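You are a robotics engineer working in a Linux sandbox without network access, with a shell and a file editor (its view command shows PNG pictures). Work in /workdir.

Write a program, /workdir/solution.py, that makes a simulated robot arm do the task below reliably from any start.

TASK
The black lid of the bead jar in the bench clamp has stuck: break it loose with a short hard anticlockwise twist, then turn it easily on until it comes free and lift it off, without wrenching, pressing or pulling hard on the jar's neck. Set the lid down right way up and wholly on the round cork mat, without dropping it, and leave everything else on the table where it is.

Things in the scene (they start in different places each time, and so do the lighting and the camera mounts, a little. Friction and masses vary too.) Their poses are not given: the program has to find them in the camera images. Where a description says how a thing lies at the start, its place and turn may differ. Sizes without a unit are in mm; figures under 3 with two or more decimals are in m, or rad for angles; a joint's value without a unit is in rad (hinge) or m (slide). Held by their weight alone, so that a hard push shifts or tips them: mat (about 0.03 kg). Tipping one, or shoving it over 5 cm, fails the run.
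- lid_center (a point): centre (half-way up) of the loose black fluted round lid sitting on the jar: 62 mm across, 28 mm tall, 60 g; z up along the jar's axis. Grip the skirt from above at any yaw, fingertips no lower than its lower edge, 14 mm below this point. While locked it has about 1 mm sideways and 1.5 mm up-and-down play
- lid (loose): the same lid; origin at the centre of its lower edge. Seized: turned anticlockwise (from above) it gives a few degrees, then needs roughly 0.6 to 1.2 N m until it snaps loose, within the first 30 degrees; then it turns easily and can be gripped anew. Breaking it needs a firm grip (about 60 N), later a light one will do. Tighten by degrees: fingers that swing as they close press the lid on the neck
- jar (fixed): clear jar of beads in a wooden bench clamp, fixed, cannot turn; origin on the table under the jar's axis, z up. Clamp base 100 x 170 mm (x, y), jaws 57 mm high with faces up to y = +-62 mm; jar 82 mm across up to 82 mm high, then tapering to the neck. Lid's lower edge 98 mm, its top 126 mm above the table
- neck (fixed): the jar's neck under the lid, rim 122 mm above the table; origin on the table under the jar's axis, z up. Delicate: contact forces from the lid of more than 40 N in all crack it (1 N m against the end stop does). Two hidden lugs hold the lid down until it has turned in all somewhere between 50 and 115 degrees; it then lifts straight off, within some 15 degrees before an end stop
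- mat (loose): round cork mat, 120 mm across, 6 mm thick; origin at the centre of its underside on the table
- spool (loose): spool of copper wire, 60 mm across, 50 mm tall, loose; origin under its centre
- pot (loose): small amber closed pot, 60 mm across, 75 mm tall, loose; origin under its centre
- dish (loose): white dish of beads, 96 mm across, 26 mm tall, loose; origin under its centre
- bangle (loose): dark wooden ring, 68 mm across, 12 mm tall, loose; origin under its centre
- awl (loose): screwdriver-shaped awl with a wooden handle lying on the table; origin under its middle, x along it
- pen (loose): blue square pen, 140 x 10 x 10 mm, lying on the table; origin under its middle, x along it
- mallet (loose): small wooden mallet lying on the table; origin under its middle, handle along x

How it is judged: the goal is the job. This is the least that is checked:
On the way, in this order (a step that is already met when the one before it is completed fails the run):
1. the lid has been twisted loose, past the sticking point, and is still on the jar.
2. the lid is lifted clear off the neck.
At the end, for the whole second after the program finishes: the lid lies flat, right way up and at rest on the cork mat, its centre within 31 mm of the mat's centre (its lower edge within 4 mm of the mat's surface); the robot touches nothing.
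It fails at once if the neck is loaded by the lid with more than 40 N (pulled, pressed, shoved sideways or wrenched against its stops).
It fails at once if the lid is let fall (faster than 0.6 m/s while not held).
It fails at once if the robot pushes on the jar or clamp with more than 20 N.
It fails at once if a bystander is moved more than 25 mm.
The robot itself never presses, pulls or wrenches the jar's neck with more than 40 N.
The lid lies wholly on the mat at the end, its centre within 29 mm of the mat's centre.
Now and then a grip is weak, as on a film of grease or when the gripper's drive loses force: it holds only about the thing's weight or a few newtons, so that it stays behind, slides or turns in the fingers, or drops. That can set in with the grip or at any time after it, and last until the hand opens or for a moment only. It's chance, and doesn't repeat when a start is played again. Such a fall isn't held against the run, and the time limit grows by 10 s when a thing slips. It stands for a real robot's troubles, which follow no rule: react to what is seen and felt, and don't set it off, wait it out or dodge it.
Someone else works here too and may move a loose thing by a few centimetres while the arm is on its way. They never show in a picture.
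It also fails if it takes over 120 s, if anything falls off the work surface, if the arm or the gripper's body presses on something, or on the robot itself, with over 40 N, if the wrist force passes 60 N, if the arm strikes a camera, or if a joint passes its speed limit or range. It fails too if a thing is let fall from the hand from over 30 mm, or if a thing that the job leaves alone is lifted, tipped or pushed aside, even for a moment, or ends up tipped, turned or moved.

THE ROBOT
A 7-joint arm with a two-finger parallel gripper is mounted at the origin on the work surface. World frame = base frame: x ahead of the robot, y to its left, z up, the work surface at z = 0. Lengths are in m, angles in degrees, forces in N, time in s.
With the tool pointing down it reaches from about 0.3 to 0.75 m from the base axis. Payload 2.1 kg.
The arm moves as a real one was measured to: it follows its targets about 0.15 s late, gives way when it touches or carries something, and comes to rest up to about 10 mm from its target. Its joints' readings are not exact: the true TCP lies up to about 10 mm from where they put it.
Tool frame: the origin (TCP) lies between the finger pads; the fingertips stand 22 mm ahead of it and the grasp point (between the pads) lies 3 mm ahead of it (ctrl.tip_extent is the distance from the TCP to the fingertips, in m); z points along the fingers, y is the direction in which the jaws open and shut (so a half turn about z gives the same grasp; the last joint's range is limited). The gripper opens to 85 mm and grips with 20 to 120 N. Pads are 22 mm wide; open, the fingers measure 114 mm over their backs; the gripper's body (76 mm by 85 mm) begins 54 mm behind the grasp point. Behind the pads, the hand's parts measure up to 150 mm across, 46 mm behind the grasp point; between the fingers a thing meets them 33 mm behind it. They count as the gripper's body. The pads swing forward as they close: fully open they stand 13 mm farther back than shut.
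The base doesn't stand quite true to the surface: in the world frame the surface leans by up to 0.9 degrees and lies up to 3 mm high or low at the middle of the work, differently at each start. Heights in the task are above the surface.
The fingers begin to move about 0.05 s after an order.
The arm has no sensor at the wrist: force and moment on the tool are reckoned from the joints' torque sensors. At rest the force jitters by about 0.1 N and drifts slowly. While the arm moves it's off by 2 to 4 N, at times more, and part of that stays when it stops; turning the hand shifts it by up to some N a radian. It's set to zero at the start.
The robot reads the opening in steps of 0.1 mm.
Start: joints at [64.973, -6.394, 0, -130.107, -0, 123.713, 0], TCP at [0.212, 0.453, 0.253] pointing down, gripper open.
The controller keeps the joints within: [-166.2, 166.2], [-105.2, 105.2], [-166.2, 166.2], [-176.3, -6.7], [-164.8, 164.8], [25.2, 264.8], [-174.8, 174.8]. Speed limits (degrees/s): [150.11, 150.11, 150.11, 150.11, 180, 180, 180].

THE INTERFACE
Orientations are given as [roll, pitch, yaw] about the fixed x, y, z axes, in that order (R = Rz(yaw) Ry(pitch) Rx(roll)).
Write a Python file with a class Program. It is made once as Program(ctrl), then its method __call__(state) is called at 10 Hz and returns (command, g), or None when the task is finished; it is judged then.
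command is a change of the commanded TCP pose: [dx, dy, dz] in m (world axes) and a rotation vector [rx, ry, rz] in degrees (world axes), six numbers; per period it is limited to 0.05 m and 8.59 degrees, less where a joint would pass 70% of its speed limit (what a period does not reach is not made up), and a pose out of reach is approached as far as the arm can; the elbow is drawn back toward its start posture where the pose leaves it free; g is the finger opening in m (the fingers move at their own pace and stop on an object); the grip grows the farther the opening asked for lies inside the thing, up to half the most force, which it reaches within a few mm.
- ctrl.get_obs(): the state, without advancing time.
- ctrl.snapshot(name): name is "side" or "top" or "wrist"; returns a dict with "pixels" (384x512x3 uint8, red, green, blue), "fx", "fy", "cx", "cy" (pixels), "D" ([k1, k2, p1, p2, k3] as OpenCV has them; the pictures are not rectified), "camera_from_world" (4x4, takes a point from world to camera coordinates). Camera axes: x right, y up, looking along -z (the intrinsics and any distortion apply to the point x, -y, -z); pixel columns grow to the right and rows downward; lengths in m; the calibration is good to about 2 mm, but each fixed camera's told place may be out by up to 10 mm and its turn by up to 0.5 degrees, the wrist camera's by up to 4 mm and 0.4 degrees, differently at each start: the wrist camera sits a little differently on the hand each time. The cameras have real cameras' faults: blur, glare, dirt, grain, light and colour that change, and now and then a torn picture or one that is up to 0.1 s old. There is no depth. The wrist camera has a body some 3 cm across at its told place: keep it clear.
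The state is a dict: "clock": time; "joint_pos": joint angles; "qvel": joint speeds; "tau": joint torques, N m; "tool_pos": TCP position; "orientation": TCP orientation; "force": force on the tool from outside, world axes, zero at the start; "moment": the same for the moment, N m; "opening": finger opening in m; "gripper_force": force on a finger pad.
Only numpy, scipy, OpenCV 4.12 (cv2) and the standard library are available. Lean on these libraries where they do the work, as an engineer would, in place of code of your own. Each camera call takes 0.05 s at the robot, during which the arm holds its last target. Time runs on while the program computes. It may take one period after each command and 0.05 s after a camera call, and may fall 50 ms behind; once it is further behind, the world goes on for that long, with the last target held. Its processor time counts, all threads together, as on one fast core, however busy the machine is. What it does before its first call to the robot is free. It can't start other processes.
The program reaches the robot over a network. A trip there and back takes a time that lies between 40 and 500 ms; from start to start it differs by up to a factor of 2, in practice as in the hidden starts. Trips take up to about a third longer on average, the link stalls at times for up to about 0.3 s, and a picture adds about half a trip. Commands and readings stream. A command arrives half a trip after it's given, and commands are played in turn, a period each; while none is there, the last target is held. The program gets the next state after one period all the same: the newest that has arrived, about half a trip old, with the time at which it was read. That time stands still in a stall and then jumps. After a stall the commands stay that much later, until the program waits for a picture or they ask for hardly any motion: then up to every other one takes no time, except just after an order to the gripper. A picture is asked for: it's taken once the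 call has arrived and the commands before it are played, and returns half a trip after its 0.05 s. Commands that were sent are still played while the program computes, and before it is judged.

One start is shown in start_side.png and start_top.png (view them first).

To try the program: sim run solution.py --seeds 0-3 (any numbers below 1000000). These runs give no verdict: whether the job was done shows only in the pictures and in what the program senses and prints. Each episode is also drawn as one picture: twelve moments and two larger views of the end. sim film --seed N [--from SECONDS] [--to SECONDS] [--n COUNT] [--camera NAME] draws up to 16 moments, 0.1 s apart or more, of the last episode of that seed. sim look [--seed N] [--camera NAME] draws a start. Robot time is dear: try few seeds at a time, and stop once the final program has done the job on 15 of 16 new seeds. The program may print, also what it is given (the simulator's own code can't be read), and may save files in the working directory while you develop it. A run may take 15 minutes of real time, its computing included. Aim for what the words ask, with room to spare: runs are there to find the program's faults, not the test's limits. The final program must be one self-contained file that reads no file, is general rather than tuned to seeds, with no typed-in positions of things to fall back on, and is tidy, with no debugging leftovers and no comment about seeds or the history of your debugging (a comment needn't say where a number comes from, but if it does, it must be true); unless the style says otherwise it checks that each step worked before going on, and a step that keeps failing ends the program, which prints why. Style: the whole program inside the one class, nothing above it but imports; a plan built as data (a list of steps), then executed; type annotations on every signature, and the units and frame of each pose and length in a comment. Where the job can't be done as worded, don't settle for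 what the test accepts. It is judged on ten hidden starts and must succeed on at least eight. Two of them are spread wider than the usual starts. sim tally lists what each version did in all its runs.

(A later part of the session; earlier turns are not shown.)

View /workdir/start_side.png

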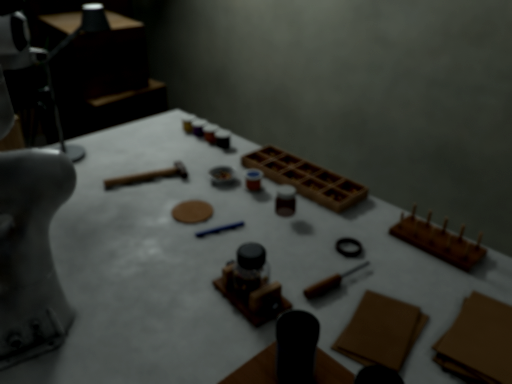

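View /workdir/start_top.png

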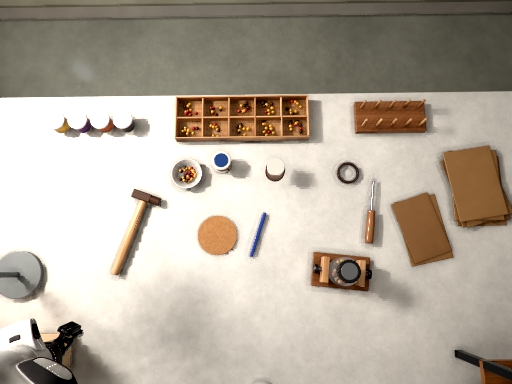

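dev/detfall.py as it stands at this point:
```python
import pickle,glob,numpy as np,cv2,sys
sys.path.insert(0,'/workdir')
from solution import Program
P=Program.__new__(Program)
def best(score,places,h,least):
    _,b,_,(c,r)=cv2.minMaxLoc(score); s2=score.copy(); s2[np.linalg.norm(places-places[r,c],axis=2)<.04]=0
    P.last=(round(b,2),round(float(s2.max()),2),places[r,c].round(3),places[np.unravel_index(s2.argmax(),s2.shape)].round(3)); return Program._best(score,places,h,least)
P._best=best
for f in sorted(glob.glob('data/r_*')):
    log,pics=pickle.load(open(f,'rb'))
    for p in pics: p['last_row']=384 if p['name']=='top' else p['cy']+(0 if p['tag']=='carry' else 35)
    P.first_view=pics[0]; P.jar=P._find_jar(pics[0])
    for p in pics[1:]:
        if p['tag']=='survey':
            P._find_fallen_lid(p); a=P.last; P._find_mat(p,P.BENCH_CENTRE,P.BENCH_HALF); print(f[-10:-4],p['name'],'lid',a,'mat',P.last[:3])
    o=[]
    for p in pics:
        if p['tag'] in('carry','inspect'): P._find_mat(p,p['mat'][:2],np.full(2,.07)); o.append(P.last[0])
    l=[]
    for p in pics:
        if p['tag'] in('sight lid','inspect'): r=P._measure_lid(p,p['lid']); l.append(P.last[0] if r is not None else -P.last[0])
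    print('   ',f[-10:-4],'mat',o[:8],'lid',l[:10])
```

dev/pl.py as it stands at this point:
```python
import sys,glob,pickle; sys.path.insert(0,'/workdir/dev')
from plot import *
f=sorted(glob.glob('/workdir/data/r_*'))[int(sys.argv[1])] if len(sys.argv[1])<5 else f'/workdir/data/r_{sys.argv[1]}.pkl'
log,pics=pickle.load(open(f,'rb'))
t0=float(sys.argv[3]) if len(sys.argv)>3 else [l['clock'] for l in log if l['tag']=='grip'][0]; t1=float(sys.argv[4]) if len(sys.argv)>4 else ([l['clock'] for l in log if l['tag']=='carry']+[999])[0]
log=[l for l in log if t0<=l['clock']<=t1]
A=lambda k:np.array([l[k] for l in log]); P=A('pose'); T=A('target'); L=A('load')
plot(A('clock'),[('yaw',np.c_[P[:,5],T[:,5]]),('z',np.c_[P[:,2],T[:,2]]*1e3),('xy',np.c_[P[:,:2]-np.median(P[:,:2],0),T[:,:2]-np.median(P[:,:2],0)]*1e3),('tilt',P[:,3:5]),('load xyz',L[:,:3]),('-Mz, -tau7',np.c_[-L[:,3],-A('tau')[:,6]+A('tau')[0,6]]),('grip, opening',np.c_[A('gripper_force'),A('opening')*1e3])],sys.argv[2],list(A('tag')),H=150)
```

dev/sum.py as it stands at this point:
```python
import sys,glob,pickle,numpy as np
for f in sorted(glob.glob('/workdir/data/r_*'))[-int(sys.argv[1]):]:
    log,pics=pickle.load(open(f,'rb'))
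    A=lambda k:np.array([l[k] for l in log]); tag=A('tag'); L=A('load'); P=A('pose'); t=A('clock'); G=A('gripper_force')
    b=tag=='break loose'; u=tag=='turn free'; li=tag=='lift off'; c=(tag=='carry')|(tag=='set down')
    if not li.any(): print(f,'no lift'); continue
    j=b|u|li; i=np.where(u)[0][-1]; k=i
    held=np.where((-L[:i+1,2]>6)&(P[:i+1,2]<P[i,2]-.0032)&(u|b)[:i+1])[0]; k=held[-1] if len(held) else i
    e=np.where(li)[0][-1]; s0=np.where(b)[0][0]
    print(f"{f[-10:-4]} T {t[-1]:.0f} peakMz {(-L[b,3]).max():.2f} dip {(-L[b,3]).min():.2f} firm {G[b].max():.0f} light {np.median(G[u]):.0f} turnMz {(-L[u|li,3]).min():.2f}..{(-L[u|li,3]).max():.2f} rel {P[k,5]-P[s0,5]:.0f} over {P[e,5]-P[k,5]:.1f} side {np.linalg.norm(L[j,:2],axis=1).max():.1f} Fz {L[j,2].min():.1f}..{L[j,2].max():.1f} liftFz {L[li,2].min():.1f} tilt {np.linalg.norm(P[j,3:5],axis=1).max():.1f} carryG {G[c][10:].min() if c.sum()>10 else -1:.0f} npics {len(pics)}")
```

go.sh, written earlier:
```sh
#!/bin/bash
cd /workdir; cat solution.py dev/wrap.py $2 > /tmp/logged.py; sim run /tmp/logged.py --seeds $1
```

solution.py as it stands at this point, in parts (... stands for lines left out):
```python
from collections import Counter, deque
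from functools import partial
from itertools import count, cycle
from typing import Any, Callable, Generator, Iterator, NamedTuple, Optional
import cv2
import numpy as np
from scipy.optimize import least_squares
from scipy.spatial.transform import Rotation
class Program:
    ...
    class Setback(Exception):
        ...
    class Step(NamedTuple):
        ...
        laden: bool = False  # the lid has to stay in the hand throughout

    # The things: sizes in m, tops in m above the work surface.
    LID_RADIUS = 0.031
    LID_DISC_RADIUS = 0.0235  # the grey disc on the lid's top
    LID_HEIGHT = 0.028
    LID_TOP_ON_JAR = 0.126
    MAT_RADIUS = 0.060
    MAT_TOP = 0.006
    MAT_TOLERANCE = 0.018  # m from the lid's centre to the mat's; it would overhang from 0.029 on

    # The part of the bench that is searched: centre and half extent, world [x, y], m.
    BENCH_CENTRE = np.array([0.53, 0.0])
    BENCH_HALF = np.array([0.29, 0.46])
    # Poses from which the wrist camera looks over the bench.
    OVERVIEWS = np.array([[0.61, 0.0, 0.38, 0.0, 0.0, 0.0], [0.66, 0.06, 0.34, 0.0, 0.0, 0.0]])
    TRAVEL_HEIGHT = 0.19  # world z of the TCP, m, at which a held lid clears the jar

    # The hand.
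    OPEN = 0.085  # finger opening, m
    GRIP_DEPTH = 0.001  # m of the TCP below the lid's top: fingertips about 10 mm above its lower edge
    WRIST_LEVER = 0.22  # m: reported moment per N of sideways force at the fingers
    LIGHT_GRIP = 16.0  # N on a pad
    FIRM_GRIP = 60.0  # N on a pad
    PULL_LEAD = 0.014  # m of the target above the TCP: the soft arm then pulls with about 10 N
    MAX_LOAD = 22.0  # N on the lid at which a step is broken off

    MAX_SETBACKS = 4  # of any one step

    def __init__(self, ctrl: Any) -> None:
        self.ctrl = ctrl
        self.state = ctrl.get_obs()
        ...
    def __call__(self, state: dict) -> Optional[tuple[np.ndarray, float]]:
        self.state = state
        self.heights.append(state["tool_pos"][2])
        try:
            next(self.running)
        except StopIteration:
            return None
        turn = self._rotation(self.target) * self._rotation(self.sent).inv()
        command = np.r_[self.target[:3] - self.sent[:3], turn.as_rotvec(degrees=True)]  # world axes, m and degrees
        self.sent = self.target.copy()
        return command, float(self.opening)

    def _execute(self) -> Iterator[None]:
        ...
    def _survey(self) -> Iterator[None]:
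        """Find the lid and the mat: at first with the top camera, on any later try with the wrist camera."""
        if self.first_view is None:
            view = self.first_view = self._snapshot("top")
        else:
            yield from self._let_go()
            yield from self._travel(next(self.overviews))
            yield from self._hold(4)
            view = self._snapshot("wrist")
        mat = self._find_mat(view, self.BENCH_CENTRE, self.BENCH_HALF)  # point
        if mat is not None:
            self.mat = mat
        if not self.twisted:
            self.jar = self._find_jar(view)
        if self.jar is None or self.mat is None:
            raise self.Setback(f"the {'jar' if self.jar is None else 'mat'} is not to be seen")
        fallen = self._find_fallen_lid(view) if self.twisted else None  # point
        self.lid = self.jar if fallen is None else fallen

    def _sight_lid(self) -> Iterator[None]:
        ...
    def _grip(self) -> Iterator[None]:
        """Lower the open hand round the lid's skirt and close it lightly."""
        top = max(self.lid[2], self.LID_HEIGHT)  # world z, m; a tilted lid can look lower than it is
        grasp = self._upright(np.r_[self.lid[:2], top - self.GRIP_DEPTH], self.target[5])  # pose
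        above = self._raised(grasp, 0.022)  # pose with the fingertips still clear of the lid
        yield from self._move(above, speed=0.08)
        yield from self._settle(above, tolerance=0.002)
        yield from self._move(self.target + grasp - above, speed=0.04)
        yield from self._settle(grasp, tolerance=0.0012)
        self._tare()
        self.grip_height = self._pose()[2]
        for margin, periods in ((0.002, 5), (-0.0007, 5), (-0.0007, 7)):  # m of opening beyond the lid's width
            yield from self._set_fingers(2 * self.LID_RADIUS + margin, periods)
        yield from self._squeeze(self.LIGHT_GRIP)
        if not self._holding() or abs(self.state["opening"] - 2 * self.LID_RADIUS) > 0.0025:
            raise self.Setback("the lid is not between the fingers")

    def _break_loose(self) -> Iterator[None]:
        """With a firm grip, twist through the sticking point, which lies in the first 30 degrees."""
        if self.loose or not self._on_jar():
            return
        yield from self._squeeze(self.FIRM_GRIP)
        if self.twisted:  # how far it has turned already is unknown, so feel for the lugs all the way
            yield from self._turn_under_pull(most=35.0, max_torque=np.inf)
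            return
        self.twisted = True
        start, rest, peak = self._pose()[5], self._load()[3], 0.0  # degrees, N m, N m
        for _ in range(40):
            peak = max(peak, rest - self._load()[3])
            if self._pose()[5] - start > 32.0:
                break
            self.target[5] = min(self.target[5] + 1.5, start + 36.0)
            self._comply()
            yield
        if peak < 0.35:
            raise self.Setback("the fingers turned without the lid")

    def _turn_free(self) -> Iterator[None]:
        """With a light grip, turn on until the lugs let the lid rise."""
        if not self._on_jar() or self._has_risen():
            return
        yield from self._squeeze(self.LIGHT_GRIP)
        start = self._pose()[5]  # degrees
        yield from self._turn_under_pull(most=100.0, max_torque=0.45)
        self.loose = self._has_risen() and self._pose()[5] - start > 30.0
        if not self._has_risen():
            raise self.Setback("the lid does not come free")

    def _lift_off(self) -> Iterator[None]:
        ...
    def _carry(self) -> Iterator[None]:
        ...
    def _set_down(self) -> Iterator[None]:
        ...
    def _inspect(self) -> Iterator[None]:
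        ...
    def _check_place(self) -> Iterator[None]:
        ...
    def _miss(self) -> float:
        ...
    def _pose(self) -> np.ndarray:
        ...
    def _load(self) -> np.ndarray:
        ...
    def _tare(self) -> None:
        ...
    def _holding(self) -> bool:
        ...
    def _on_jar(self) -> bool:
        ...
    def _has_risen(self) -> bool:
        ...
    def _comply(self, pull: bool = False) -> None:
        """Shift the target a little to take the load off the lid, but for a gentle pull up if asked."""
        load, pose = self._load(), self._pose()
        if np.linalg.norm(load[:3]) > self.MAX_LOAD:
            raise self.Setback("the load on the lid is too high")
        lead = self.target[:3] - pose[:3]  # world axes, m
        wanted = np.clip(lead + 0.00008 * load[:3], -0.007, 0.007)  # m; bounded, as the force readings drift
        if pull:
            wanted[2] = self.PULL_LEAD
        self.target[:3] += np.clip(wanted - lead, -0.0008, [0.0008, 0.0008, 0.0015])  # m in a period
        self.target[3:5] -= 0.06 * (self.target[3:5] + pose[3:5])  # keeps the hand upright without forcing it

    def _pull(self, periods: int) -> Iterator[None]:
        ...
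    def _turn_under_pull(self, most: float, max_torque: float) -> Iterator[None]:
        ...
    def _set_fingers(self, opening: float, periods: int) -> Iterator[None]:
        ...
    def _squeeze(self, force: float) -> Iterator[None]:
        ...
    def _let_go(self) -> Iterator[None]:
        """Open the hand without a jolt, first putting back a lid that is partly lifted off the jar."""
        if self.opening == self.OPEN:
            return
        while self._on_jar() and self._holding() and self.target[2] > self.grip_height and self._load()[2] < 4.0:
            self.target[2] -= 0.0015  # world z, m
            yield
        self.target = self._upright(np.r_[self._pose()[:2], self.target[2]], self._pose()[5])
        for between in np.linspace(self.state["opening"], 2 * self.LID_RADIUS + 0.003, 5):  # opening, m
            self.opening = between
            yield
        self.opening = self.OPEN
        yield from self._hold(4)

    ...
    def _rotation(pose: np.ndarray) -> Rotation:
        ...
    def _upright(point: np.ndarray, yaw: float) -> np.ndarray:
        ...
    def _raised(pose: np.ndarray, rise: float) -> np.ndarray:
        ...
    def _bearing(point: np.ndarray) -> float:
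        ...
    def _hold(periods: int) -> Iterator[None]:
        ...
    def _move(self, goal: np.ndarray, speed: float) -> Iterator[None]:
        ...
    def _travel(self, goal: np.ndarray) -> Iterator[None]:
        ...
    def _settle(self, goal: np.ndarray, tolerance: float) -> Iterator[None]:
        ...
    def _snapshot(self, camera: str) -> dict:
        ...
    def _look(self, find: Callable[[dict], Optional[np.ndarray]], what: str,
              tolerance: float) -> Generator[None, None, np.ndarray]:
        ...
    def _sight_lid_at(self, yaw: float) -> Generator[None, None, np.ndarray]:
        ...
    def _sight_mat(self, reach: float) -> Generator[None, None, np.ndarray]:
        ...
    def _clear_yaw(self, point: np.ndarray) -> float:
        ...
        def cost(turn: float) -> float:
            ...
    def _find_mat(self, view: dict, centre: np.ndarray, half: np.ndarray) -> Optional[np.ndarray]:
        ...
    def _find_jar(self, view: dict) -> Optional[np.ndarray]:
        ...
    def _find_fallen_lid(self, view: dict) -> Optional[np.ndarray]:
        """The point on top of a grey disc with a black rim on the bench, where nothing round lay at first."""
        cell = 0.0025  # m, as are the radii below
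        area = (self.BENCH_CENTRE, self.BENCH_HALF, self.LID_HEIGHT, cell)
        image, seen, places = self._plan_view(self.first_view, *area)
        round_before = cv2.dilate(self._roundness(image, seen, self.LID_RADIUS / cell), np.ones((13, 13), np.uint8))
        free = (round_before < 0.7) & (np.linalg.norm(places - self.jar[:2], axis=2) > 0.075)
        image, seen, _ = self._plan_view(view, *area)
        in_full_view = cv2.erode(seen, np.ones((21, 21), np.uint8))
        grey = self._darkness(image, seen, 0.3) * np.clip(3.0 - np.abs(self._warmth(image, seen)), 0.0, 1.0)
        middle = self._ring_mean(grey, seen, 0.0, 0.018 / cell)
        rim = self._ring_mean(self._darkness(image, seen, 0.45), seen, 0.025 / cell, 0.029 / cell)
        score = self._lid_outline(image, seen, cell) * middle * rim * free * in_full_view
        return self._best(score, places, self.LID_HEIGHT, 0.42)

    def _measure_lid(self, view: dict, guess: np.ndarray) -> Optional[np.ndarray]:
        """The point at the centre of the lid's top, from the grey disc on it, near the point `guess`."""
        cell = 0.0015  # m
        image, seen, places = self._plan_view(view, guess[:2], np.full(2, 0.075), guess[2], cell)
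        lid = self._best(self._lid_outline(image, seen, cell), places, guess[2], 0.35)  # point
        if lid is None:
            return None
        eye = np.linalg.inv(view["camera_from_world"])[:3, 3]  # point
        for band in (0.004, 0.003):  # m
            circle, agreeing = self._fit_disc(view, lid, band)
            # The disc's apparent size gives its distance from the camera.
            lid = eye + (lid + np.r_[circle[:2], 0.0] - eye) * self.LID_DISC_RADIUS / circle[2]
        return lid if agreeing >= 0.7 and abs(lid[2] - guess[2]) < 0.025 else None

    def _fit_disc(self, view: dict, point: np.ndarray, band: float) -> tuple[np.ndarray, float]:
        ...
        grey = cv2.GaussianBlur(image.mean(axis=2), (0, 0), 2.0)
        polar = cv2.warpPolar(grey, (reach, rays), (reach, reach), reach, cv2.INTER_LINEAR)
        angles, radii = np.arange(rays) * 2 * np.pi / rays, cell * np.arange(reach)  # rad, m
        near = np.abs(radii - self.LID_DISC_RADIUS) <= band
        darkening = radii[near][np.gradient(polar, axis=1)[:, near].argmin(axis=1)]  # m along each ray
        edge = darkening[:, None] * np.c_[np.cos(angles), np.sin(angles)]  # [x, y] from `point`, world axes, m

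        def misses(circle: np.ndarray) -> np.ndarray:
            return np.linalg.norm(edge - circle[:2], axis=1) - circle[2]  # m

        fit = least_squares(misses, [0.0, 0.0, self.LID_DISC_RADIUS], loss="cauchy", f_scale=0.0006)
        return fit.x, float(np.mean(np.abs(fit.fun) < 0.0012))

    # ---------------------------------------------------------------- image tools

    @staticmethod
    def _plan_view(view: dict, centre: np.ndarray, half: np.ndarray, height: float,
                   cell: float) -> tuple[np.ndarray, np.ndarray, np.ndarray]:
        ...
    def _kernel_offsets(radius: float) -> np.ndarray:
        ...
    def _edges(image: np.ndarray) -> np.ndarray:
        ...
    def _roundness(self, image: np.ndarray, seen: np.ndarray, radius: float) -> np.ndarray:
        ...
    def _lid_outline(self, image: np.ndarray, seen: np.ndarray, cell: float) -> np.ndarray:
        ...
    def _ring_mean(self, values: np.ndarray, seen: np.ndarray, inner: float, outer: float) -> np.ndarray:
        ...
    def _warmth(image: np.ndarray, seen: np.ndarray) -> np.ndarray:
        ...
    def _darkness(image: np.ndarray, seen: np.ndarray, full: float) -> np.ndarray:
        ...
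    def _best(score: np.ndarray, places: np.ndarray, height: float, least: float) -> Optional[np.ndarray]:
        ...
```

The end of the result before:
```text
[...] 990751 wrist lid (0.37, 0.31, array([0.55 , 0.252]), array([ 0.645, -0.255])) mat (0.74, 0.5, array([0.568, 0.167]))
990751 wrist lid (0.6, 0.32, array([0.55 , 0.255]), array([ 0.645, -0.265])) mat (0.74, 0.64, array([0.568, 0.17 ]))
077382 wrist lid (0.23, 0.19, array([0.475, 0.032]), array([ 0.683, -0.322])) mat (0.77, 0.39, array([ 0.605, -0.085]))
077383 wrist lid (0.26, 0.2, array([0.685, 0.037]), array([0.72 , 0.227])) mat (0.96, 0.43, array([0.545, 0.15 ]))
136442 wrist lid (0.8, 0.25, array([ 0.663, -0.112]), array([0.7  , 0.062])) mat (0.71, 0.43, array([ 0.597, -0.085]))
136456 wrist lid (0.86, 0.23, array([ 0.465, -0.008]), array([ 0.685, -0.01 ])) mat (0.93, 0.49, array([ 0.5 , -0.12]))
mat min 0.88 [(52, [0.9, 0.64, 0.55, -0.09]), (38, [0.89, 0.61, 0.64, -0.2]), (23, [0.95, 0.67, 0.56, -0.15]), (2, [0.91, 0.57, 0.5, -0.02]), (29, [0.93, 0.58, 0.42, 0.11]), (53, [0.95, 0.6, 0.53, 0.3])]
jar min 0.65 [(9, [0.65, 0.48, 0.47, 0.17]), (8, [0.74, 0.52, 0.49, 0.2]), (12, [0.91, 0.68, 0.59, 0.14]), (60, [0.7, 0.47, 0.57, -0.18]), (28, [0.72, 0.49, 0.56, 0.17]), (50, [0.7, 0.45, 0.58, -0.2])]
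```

```bash
cd /workdir; python3 - <<'E'
s=open('solution.py').read()
def rep(a,b,n=1):
    global s
    assert s.count(a)==n,(a,s.count(a)); s=s.replace(a,b)
rep('''        mat = self._find_mat(view, self.BENCH_CENTRE, self.BENCH_HALF)  # point
        if mat is not None:
            self.mat = mat
''','''        if self.mat is None:
            self.mat = self._find_mat(view, self.BENCH_CENTRE, self.BENCH_HALF)
''')
rep('''        round_before = cv2.dilate(self._roundness(image, seen, self.LID_RADIUS / cell), np.ones((13, 13), np.uint8))
''','''        alike = [self._roundness(image, seen, radius / cell) for radius in (self.LID_RADIUS, self.BANGLE_RADIUS)]
        round_before = cv2.dilate(np.maximum(*alike), np.ones((13, 13), np.uint8))
''')
rep("    MAT_RADIUS = 0.060\n","    BANGLE_RADIUS = 0.034\n    MAT_RADIUS = 0.060\n")
rep("self.LID_HEIGHT, 0.42)","self.LID_HEIGHT, 0.36)")
open('solution.py','w').write(s)
E
python3 dev/detfall.py 2>&1| grep -v '^  ' | cut -c1-100
(echo "INJ=[('break loose',24,.0624),('lift off',8,.0624)]"; cat dev/f_inj.py) > dev/f_e.py
(echo "INJ=[('carry',5,.064)]"; cat dev/f_inj.py) > dev/f_f.py
dev/go.sh 16 dev/f_e.py; python3 dev/pl.py -1 /tmp/p.png; dev/go.sh 17-18 dev/f_f.py
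```

View /tmp/p.png

```text
679272 wrist lid (0.68, 0.28, array([0.68 , 0.222]), array([ 0.72 , -0.005])) mat (0.74, 0.46, array
679378 wrist lid (0.7, 0.27, array([0.515, 0.232]), array([ 0.645, -0.268])) mat (0.76, 0.51, array(
679378 top lid (0.19, 0.13, array([0.7  , 0.022]), array([ 0.438, -0.35 ])) mat (0.59, 0.41, array([
679378 wrist lid (0.69, 0.3, array([0.515, 0.232]), array([ 0.645, -0.255])) mat (0.76, 0.51, array(
679426 wrist lid (0.85, 0.34, array([ 0.588, -0.075]), array([0.473, 0.09 ])) mat (0.86, 0.44, array
990751 wrist lid (0.39, 0.26, array([0.55 , 0.255]), array([ 0.72 , -0.222])) mat (0.75, 0.51, array
990751 wrist lid (0.58, 0.38, array([0.55 , 0.255]), array([ 0.645, -0.268])) mat (0.72, 0.7, array(
990751 wrist lid (0.37, 0.31, array([0.55 , 0.252]), array([ 0.645, -0.255])) mat (0.74, 0.5, array(
990751 wrist lid (0.6, 0.32, array([0.55 , 0.255]), array([ 0.645, -0.265])) mat (0.74, 0.64, array(
077382 wrist lid (0.23, 0.19, array([0.475, 0.032]), array([ 0.683, -0.322])) mat (0.77, 0.39, array
077383 wrist lid (0.26, 0.16, array([0.685, 0.037]), array([ 0.458, -0.15 ])) mat (0.96, 0.43, array
136442 wrist lid (0.8, 0.25, array([ 0.663, -0.112]), array([0.7  , 0.062])) mat (0.71, 0.43, array(
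136456 wrist lid (0.86, 0.23, array([ 0.465, -0.008]), array([ 0.685, -0.01 ])) mat (0.93, 0.49, arr
seed 16: ran (90.92 s, 0.11 s of it while the program computed)
  peaks (forces smoothed over 0.04 s; joint_speed as a share of its limit): {'wrist_N': 14.81, 'joint_speed': 0.48}; upsets: ['mat was moved 20 mm at 75.5 s']
  printed:
      [8.6] grip lid [ 577.2 -197.7  136.1] jar [ 567.5 -197.5  126. ] mat [577.5 167.5   6. ] shift [-3.6 -0.7  0. ]
      inject break loose 20.2833
      inject lift off 27.3
    28.1 s, lift off: the lid stayed behind
      [30.9] grip lid [ 577.3 -199.2  135.9] jar [ 567.5 -197.5  126. ] mat [577.5 167.5   6. ] shift [-3.6 -0.7  0. ]
    43.1 s, lift off: the lid stayed behind
      [45.5] grip lid [ 577.1 -197.3  135.6] jar [ 567.5 -197.5  126. ] mat [577.5 167.5   6. ] shift [-3.6 -0.7  0. ]
      [84.9] inspect lid [602.1 166.   34. ] jar [ 567.5 -197.5  126. ] mat [607.5 167.5   6. ] shift [-3.6 -0.7  0. ]
    Done: the lid lies 5 mm from the mat's centre.
      log 1799215400483
seed 16 drawn, picture: /workdir/pics/film_18_16.png
1 run
seed 17: ran (77.13 s, 0.58 s of it while the program computed)
  peaks (forces smoothed over 0.04 s; joint_speed as a share of its limit): {'wrist_N': 12.79, 'joint_speed': 0.4}
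  printed:
      [8.4] grip lid [599.8  98.9 135.9] jar [582.5 110.  126. ] mat [ 427.5 -137.5    6. ] shift [ 1.7 -0.4  0. ]
      inject carry 37.9667
    39.0 s, carry: the lid slipped out of the hand
    49.2 s, sight lid: the wrist camera does not see the lid
    57.9 s, sight lid: the wrist camera does not see the lid
    67.0 s, sight lid: the wrist camera does not see the lid
    75.0 s, sight lid: the wrist camera does not see the lid
    Giving up: the step 'sight lid' keeps failing.
      log 1799215504385
seed 18: ran (106.77 s, 0.42 s of it while the program computed)
  peaks (forces smoothed over 0.04 s; joint_speed as a share of its limit): {'wrist_N': 17.23, 'joint_speed': 0.53}; upsets: ['mat was moved 35 mm at 93.5 s']
  printed:
      [6.8] grip lid [411.5 227.3 131.4] jar [407.5 227.5 126. ] mat [ 520. -170.    6.] shift [-3.4  1.   0. ]
    25.1 s, lift off: the lid stayed behind
      [28.1] grip lid [411.9 226.  131.8] jar [407.5 227.5 126. ] mat [ 520. -170.    6.] shift [-3.4  1.   0. ]
      inject carry 57.8583
    58.6 s, carry: the lid slipped out of the hand
    67.8 s, sight lid: the wrist camera does not see the lid
    75.0 s, sight lid: the wrist camera does not see the lid
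      [80.5] grip lid [426.2 221.8 136.3] jar [407.5 227.5 126. ] mat [ 520. -170.    6.] shift [-3.4  1.   0. ]
      [100.7] inspect lid [ 546.6 -167.4   34. ] jar [407.5 227.5 126. ] mat [ 550.  -167.5    6. ] shift [-3.4  1.   0. ]
    Done: the lid lies 16 mm from the mat's centre.
      log 1799215504346
seed 17 drawn, picture: /workdir/pics/film_20_17.png
seed 18 drawn, picture: /workdir/pics/film_20_18.png
2 run
```

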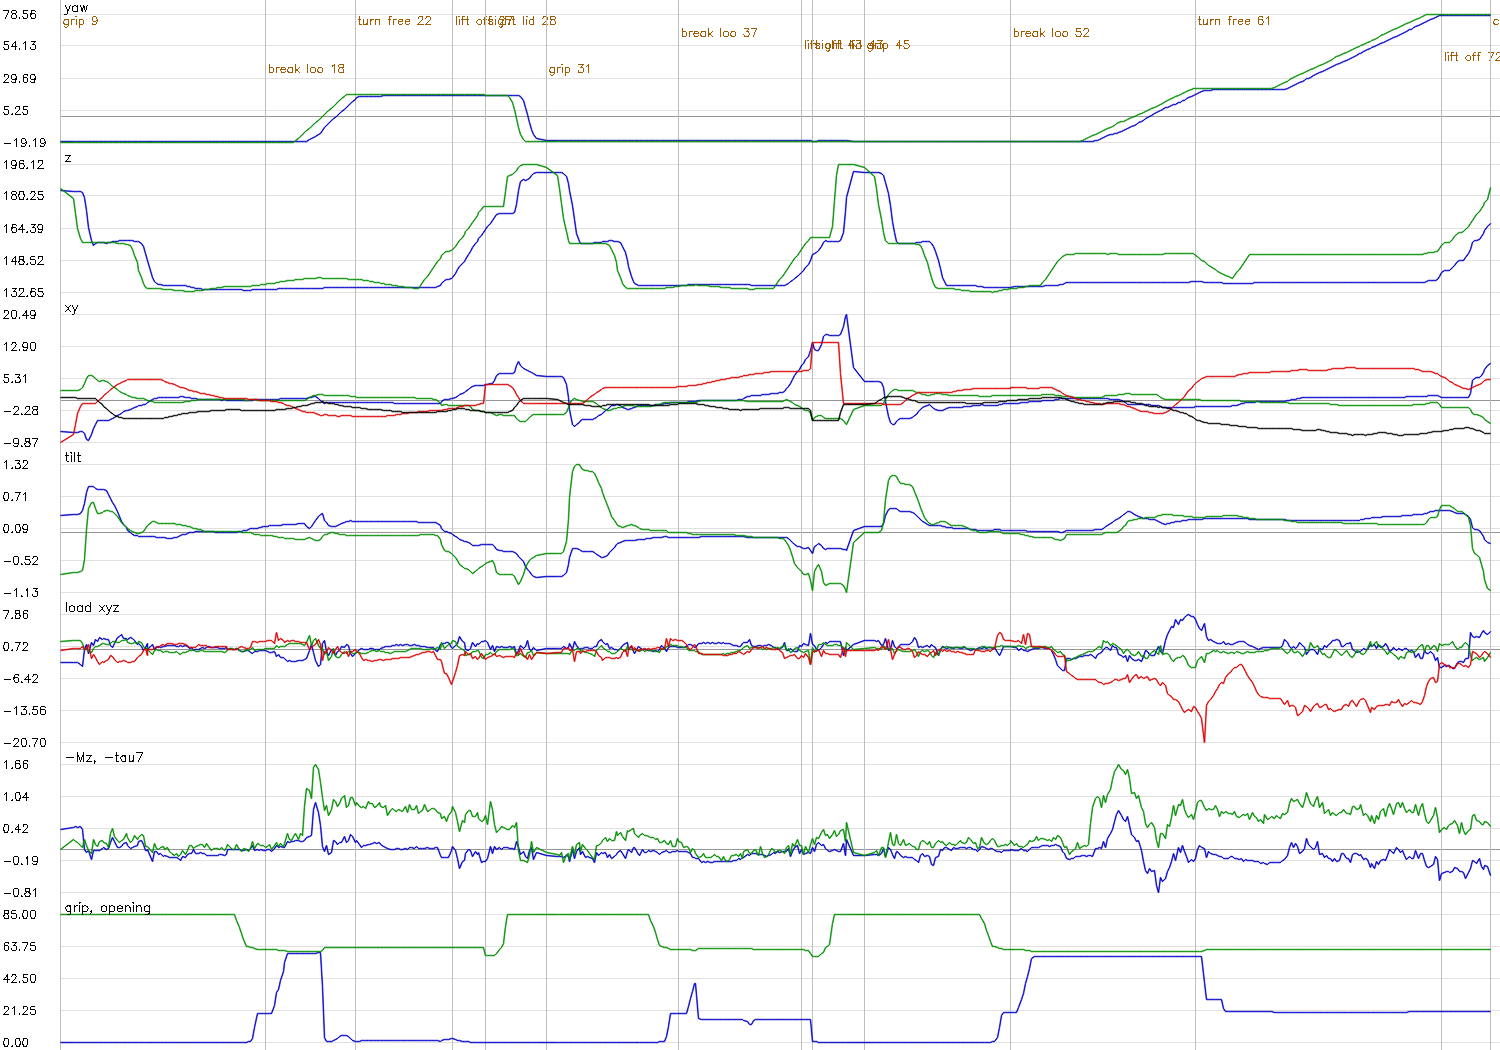

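```bash
cd /workdir; python3 - <<'E'
import pickle,cv2,numpy as np
ims=[]
for f in ('1799215504385','1799215504346'):
    log,pics=pickle.load(open(f'data/r_{f}.pkl','rb'))
    sv=[i for i,p in enumerate(pics) if p['tag']=='survey'][1:]
    print([(round(pics[i]['s']['clock']),pics[i+1]['lid'].round(3)) for i in sv])
    ims+=[pics[i]['pixels'][:,:,::-1] for i in ((sv[0],sv[0]+1,sv[1]+1) if f.endswith('85') else (sv[0]+1,sv[2]+1,-5))]
cv2.imwrite('/tmp/w2.png',np.vstack([np.hstack([cv2.resize(i,None,fx=1.3,fy=1.3) for i in ims[k:k+3]]) for k in (0,3)]))
E
python3 dev/pl.py 1799215504346 /tmp/p.png 6 107
```

View /tmp/w2.png

View /tmp/p.png

```text
[(43, array([0.728, 0.095, 0.028])), (53, array([0.722, 0.092, 0.028])), (62, array([0.728, 0.095, 0.028])), (70, array([0.73 , 0.095, 0.028]))]
[(63, array([0.408, 0.227, 0.126])), (71, array([0.408, 0.227, 0.126])), (78, array([0.408, 0.227, 0.126]))]
```

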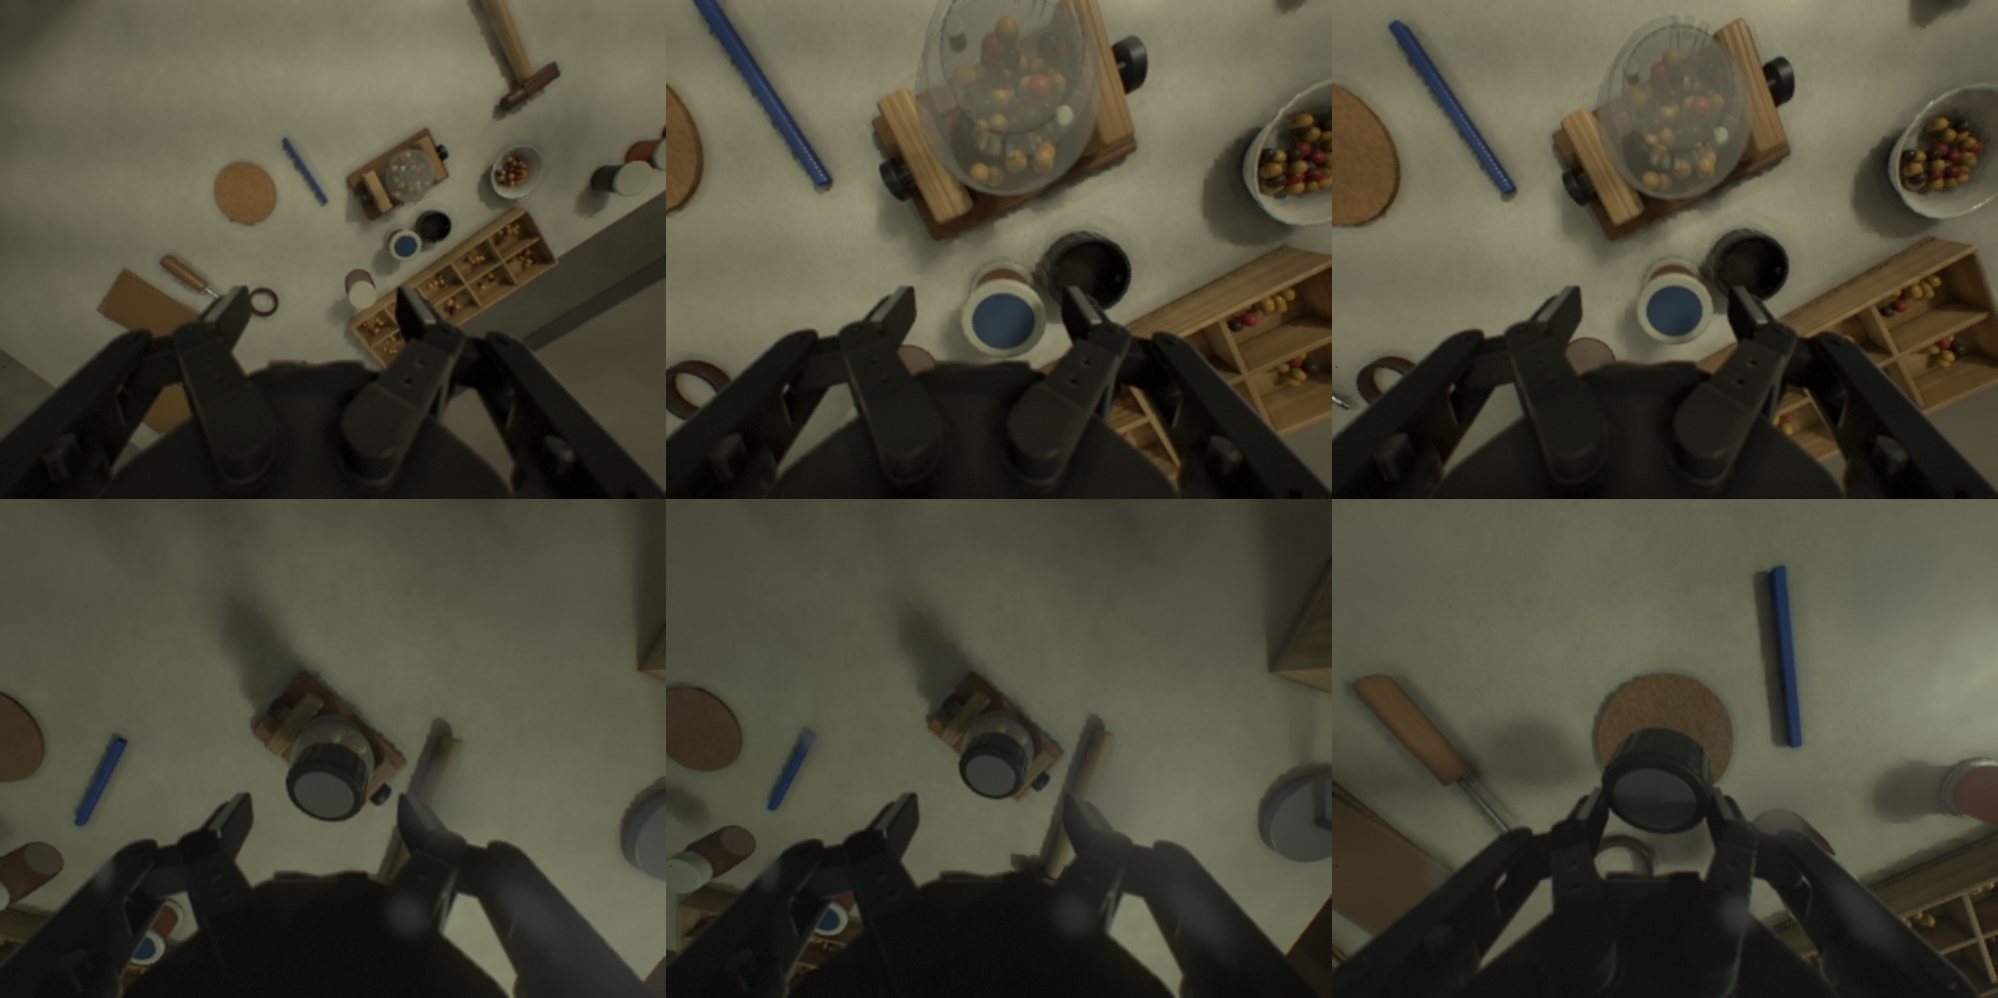

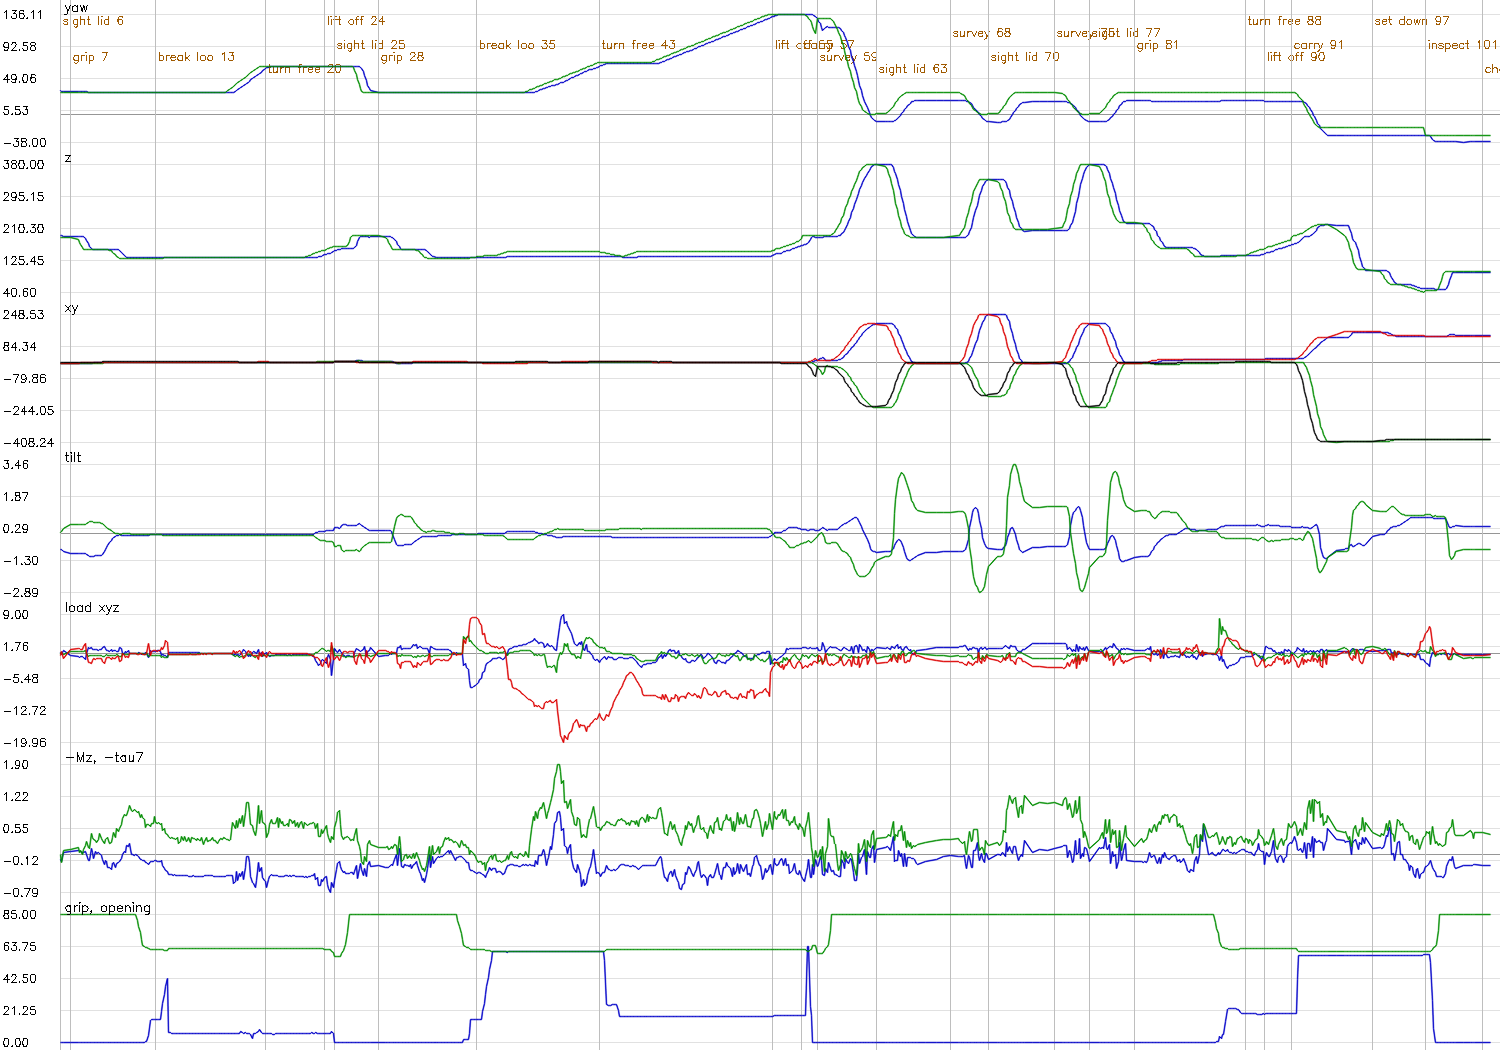

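```bash
cd /workdir; python3 - <<'E'
s=open('solution.py').read()
def rep(a,b,n=1):
    global s
    assert s.count(a)==n,(a,s.count(a)); s=s.replace(a,b)
rep('''        turn = self._rotation(self.target) * self._rotation(self.sent).inv()
        command = np.r_[self.target[:3] - self.sent[:3], turn.as_rotvec(degrees=True)]  # world axes, m and degrees
        self.sent = self.target.copy()
''','''        # What a period does not reach is not made up, so ask for at most 0.04 m and 8 degrees at a time.
        way = self.target - self.sent  # change of pose
        pose = self.sent + way / max(1.0, np.linalg.norm(way[:3]) / 0.04, np.linalg.norm(way[3:]) / 8.0)
        turn = self._rotation(pose) * self._rotation(self.sent).inv()
        command = np.r_[pose[:3] - self.sent[:3], turn.as_rotvec(degrees=True)]  # world axes, m and degrees
        self.sent = pose
''')
rep('''        self.target = self._upright(np.r_[self._pose()[:2], self.target[2]], self._pose()[5])
''','''        if self._holding():  # unwind the arm, lest it spring aside
            self.target = self._upright(np.r_[self._pose()[:2], self.target[2]], self._pose()[5])
''')
rep('''        yield from self._squeeze(self.FIRM_GRIP)
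''','''        yield from self._squeeze(self.FIRM_GRIP)
        if self.state["gripper_force"] < 0.7 * self.FIRM_GRIP:
            raise self.Setback("the grip does not become firm")
''')
rep('''        yield from self._squeeze(self.LIGHT_GRIP)
        start = self._pose()[5]  # degrees
''','''        self.target[2] = min(self.target[2], self._pose()[2] + 0.003)  # world z, m: easing pads add to any pull
        yield from self._squeeze(self.LIGHT_GRIP)
        start = self._pose()[5]  # degrees
''')
rep('''        if pull:
            wanted[2] = self.PULL_LEAD
''','''        if pull:  # the least lead is for a pull that reads 19 N or more, the most for one of up to 11 N
            wanted[2] = np.interp(-load[2], [11.0, 19.0], self.PULL_LEADS)
''')
rep("    PULL_LEAD = 0.014  # m of the target above the TCP: the soft arm then pulls with about 10 N\n","    PULL_LEADS = (0.014, 0.010)  # m of the target above the TCP, most and least: the soft arm pulls about 10 N\n")
rep("MAT_TOLERANCE = 0.018","MAT_TOLERANCE = 0.022")
rep('''        def misses(circle: np.ndarray) -> np.ndarray:
            return np.linalg.norm(edge - circle[:2], axis=1) - circle[2]  # m

        fit = least_squares(misses, [0.0, 0.0, self.LID_DISC_RADIUS], loss="cauchy", f_scale=0.0006)
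        return fit.x, float(np.mean(np.abs(fit.fun) < 0.0012))
''','''        ovality = np.c_[np.cos(2 * angles), np.sin(2 * angles)]  # a tilted lid looks oval

        def misses(shape: np.ndarray) -> np.ndarray:
            return np.linalg.norm(edge - shape[:2], axis=1) - shape[2] - ovality @ shape[3:]  # m

        fit = least_squares(misses, [0.0, 0.0, self.LID_DISC_RADIUS, 0.0, 0.0], loss="cauchy", f_scale=0.0006)
        return fit.x[:3], float(np.mean(np.abs(fit.fun) < 0.001))
''')
s=s.replace("world axes, m\n\n        ovality","world axes, m\n        ovality")
open('solution.py','w').write(s)
E
cat > dev/regress.py <<'E'
import pickle,glob,numpy as np,cv2,sys
sys.path.insert(0,'/workdir')
from solution import Program
P=Program.__new__(Program)
fd=P._fit_disc
def spy(*a):
    r=fd(*a); P.ag=r[1]; return r
P._fit_disc=spy
for f in sorted(glob.glob('data/r_*')):
    log,pics=pickle.load(open(f,'rb')); o=[]; last=None
    for p in pics:
        p.setdefault('last_row',225)
        if p['name']=='wrist': p['last_row']=p['cy']+35
        if p['tag'] in('sight lid','inspect') and (last is None or p['s']['clock']-last>1.2):
            P.ag=0; r=P._measure_lid(p,p['lid']); o.append(f"{P.ag:.2f}/{'--' if r is None else round(r[2]*1e3)}")
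        if p['tag'] in('sight lid','inspect'): last=p['s']['clock']
    print(f[-10:-4],' '.join(o))
E
python3 dev/regress.py
```

```text
032920 1.00/127 1.00/130 1.00/36
455552 1.00/127 1.00/129 1.00/33
520104 1.00/134 1.00/136 1.00/43
520105 1.00/129 1.00/131 1.00/37
520110 1.00/131 1.00/133 1.00/36
520159 1.00/124 1.00/125 1.00/35
607249 1.00/128 1.00/130 1.00/130 1.00/130 1.00/39
679272 1.00/127 1.00/129 1.00/36 1.00/37
679378 1.00/123 1.00/126 0.71/16 0.79/14 0.76/13 0.00/-- 0.75/19
679426 1.00/128 1.00/129 1.00/32 1.00/37
990751 1.00/123 1.00/126 0.44/-- 0.60/-- 0.56/-- 0.67/-- 1.00/32
077382 1.00/131 1.00/131 1.00/41
077383 1.00/129 1.00/131 1.00/38
136442 1.00/126 1.00/128 1.00/33 1.00/38
136456 1.00/130 1.00/130 1.00/29 1.00/35
400483 1.00/133 1.00/136 1.00/136 1.00/136 1.00/40
504346 1.00/131 1.00/131 1.00/132 0.67/-- 0.65/-- 1.00/111 1.00/41
504385 1.00/134 1.00/136 0.61/-- 0.67/-- 0.65/-- 0.62/--
```

```bash
cd /workdir; python3 - <<'E'
s=open('solution.py').read()
def rep(a,b,n=1):
    global s
    assert s.count(a)==n,(a,s.count(a)); s=s.replace(a,b)
rep("        return fit.x[:3], float(np.mean(np.abs(fit.fun) < 0.001))\n","""        spread = np.linalg.norm(fit.x[3:])  # m: the true radius lies somewhere between the oval's half axes
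        radius = np.clip(self.LID_DISC_RADIUS, fit.x[2] - spread, fit.x[2] + spread)  # m
        return np.r_[fit.x[:2], radius], float(np.mean(np.abs(fit.fun) < 0.001))
""")
rep("for band in (0.004, 0.003):","for band in (0.007, 0.006):")
rep("agreeing >= 0.7","agreeing >= 0.8")
open('solution.py','w').write(s)
E
python3 dev/regress.py
```

```text
032920 1.00/126 1.00/129 1.00/34
455552 1.00/126 1.00/127 1.00/34
520104 1.00/134 1.00/135 1.00/42
520105 1.00/129 1.00/128 1.00/36
520110 1.00/130 1.00/131 1.00/34
520159 1.00/124 1.00/126 1.00/34
607249 1.00/127 1.00/129 1.00/130 1.00/130 1.00/38
679272 1.00/127 1.00/128 1.00/30 1.00/37
679378 1.00/124 1.00/126 0.71/-- 0.71/-- 0.57/-- 0.00/-- 0.74/--
679426 1.00/127 1.00/129 1.00/31 1.00/37
990751 1.00/124 1.00/126 0.46/-- 0.49/-- 0.39/-- 0.72/-- 1.00/33
077382 1.00/129 1.00/130 1.00/40
077383 1.00/129 1.00/131 1.00/38
136442 1.00/126 1.00/127 1.00/28 1.00/37
136456 1.00/129 1.00/129 1.00/28 1.00/34
400483 1.00/133 1.00/135 1.00/136 1.00/136 1.00/39
504346 1.00/129 1.00/130 1.00/131 1.00/126 1.00/126 1.00/126 1.00/41
504385 1.00/133 1.00/135 0.56/-- 0.43/-- 0.53/-- 0.44/--
```

```bash
cd /workdir; python3 - <<'E'
s=open('solution.py').read()
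def rep(a,b,n=1):
    global s
    assert s.count(a)==n,(a,s.count(a)); s=s.replace(a,b)
rep("""        spread = np.linalg.norm(fit.x[3:])  # m: the true radius lies somewhere between the oval's half axes
""","""        # If it is clearly oval, the true radius lies somewhere between its half axes.
        spread = max(np.linalg.norm(fit.x[3:]) - 0.0004, 0.0)  # m
""")
rep("GRIP_DEPTH = 0.001 ","GRIP_DEPTH = 0.0005 ")
open('solution.py','w').write(s)
E
python3 dev/regress.py | awk '{print}' | head -20; dev/go.sh 20-23; python3 dev/sum.py 4
```

```text
032920 1.00/127 1.00/130 1.00/36
455552 1.00/127 1.00/129 1.00/33
520104 1.00/134 1.00/136 1.00/43
520105 1.00/129 1.00/131 1.00/37
520110 1.00/131 1.00/133 1.00/36
520159 1.00/124 1.00/125 1.00/35
607249 0.99/128 1.00/130 1.00/130 1.00/130 1.00/39
679272 1.00/127 1.00/129 1.00/33 1.00/37
679378 1.00/123 1.00/126 0.67/-- 0.64/-- 0.57/-- 0.00/-- 0.74/--
679426 1.00/128 1.00/129 1.00/32 1.00/37
990751 1.00/123 1.00/126 0.39/-- 0.49/-- 0.40/-- 0.72/-- 1.00/32
077382 1.00/131 1.00/131 1.00/41
077383 1.00/129 1.00/131 1.00/38
136442 1.00/126 1.00/128 1.00/31 1.00/38
136456 1.00/130 1.00/130 1.00/29 1.00/35
400483 1.00/133 1.00/136 1.00/136 1.00/136 1.00/40
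504346 1.00/131 1.00/131 1.00/132 1.00/126 1.00/126 1.00/126 1.00/41
504385 1.00/134 1.00/136 0.56/-- 0.43/-- 0.53/-- 0.44/--
seed 20: ran (47.11 s, 0.11 s of it while the program computed)
  peaks (forces smoothed over 0.04 s; joint_speed as a share of its limit): {'wrist_N': 8.91, 'joint_speed': 0.39}; upsets: ['mat was moved 26 mm at 2.8 s']
  printed:
      [7.4] grip lid [437.   28.2 130. ] jar [432.5  22.5 126. ] mat [ 450. -185.    6.] shift [-1.3 -0.4  0. ]
      [41.1] inspect lid [ 431.3 -162.4   34. ] jar [432.5  22.5 126. ] mat [ 435.  -162.5    6. ] shift [-1.3 -0.4  0. ]
    Done: the lid lies 6 mm from the mat's centre.
      log 1799215732216
seed 21: ran (54.34 s, 0.11 s of it while the program computed)
  peaks (forces smoothed over 0.04 s; joint_speed as a share of its limit): {'wrist_N': 11.23, 'joint_speed': 0.4}
  printed:
      [8.2] grip lid [657.1 201.9 130.6] jar [657.5 212.5 126. ] mat [ 550. -130.    6.] shift [-0.1  0.4  0. ]
      [47.4] inspect lid [ 537.4 -138.3   34. ] jar [657.5 212.5 126. ] mat [ 542.5 -140.     6. ] shift [-0.1  0.4  0. ]
    Done: the lid lies 7 mm from the mat's centre.
      log 1799215732193
seed 22: ran (50.06 s, 0.11 s of it while the program computed)
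  peaks (forces smoothed over 0.04 s; joint_speed as a share of its limit): {'wrist_N': 8.93, 'joint_speed': 0.4}
  printed:
      [7.8] grip lid [605.8 212.2 126.4] jar [597.5 212.5 126. ] mat [582.5  15.    6. ] shift [-2.5  0.6  0. ]
      [43.4] inspect lid [584.5  11.1  34. ] jar [597.5 212.5 126. ] mat [590.  10.   6.] shift [-2.5  0.6  0. ]
    Done: the lid lies 8 mm from the mat's centre.
      log 1799215732212
seed 23: ran (46.72 s, 0.11 s of it while the program computed)
  peaks (forces smoothed over 0.04 s; joint_speed as a share of its limit): {'wrist_N': 13.19, 'joint_speed': 0.41}; upsets: ['mat was moved 27 mm at 30.7 s']
  printed:
      [7.0] grip lid [490.2 134.4 133.9] jar [485. 130. 126.] mat [ 542.5 -152.5    6. ] shift [-2.5 -0.   0. ]
      [40.9] inspect lid [ 562.8 -127.6   34. ] jar [485. 130. 126.] mat [ 567.5 -130.     6. ] shift [-2.5 -0.   0. ]
    Done: the lid lies 9 mm from the mat's centre.
      log 1799215732171
seed 20 drawn, picture: /workdir/pics/film_24_20.png
seed 21 drawn, picture: /workdir/pics/film_24_21.png
seed 22 drawn, picture: /workdir/pics/film_24_22.png
seed 23 drawn, picture: /workdir/pics/film_24_23.png
4 run
732171 T 45 peakMz 0.90 dip -0.37 firm 59 light 15 turnMz -0.19..0.85 rel 76 over 0.3 side 6.3 Fz -15.1..5.0 liftFz -5.3 tilt 0.8 carryG 61 npics 13
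732193 T 53 peakMz 0.57 dip -0.52 firm 60 light 16 turnMz -0.48..0.29 rel 93 over 1.3 side 8.2 Fz -13.1..5.4 liftFz -4.6 tilt 0.8 carryG 22 npics 13
732212 T 48 peakMz 1.29 dip -0.21 firm 61 light 17 turnMz -0.21..0.44 rel 56 over 2.3 side 4.3 Fz -10.4..2.8 liftFz -4.1 tilt 0.8 carryG 53 npics 13
732216 T 46 peakMz 0.80 dip -0.53 firm 61 light 15 turnMz -0.22..0.33 rel 39 over 31.9 side 6.4 Fz -11.6..6.1 liftFz -4.1 tilt 0.7 carryG 64 npics 13
```

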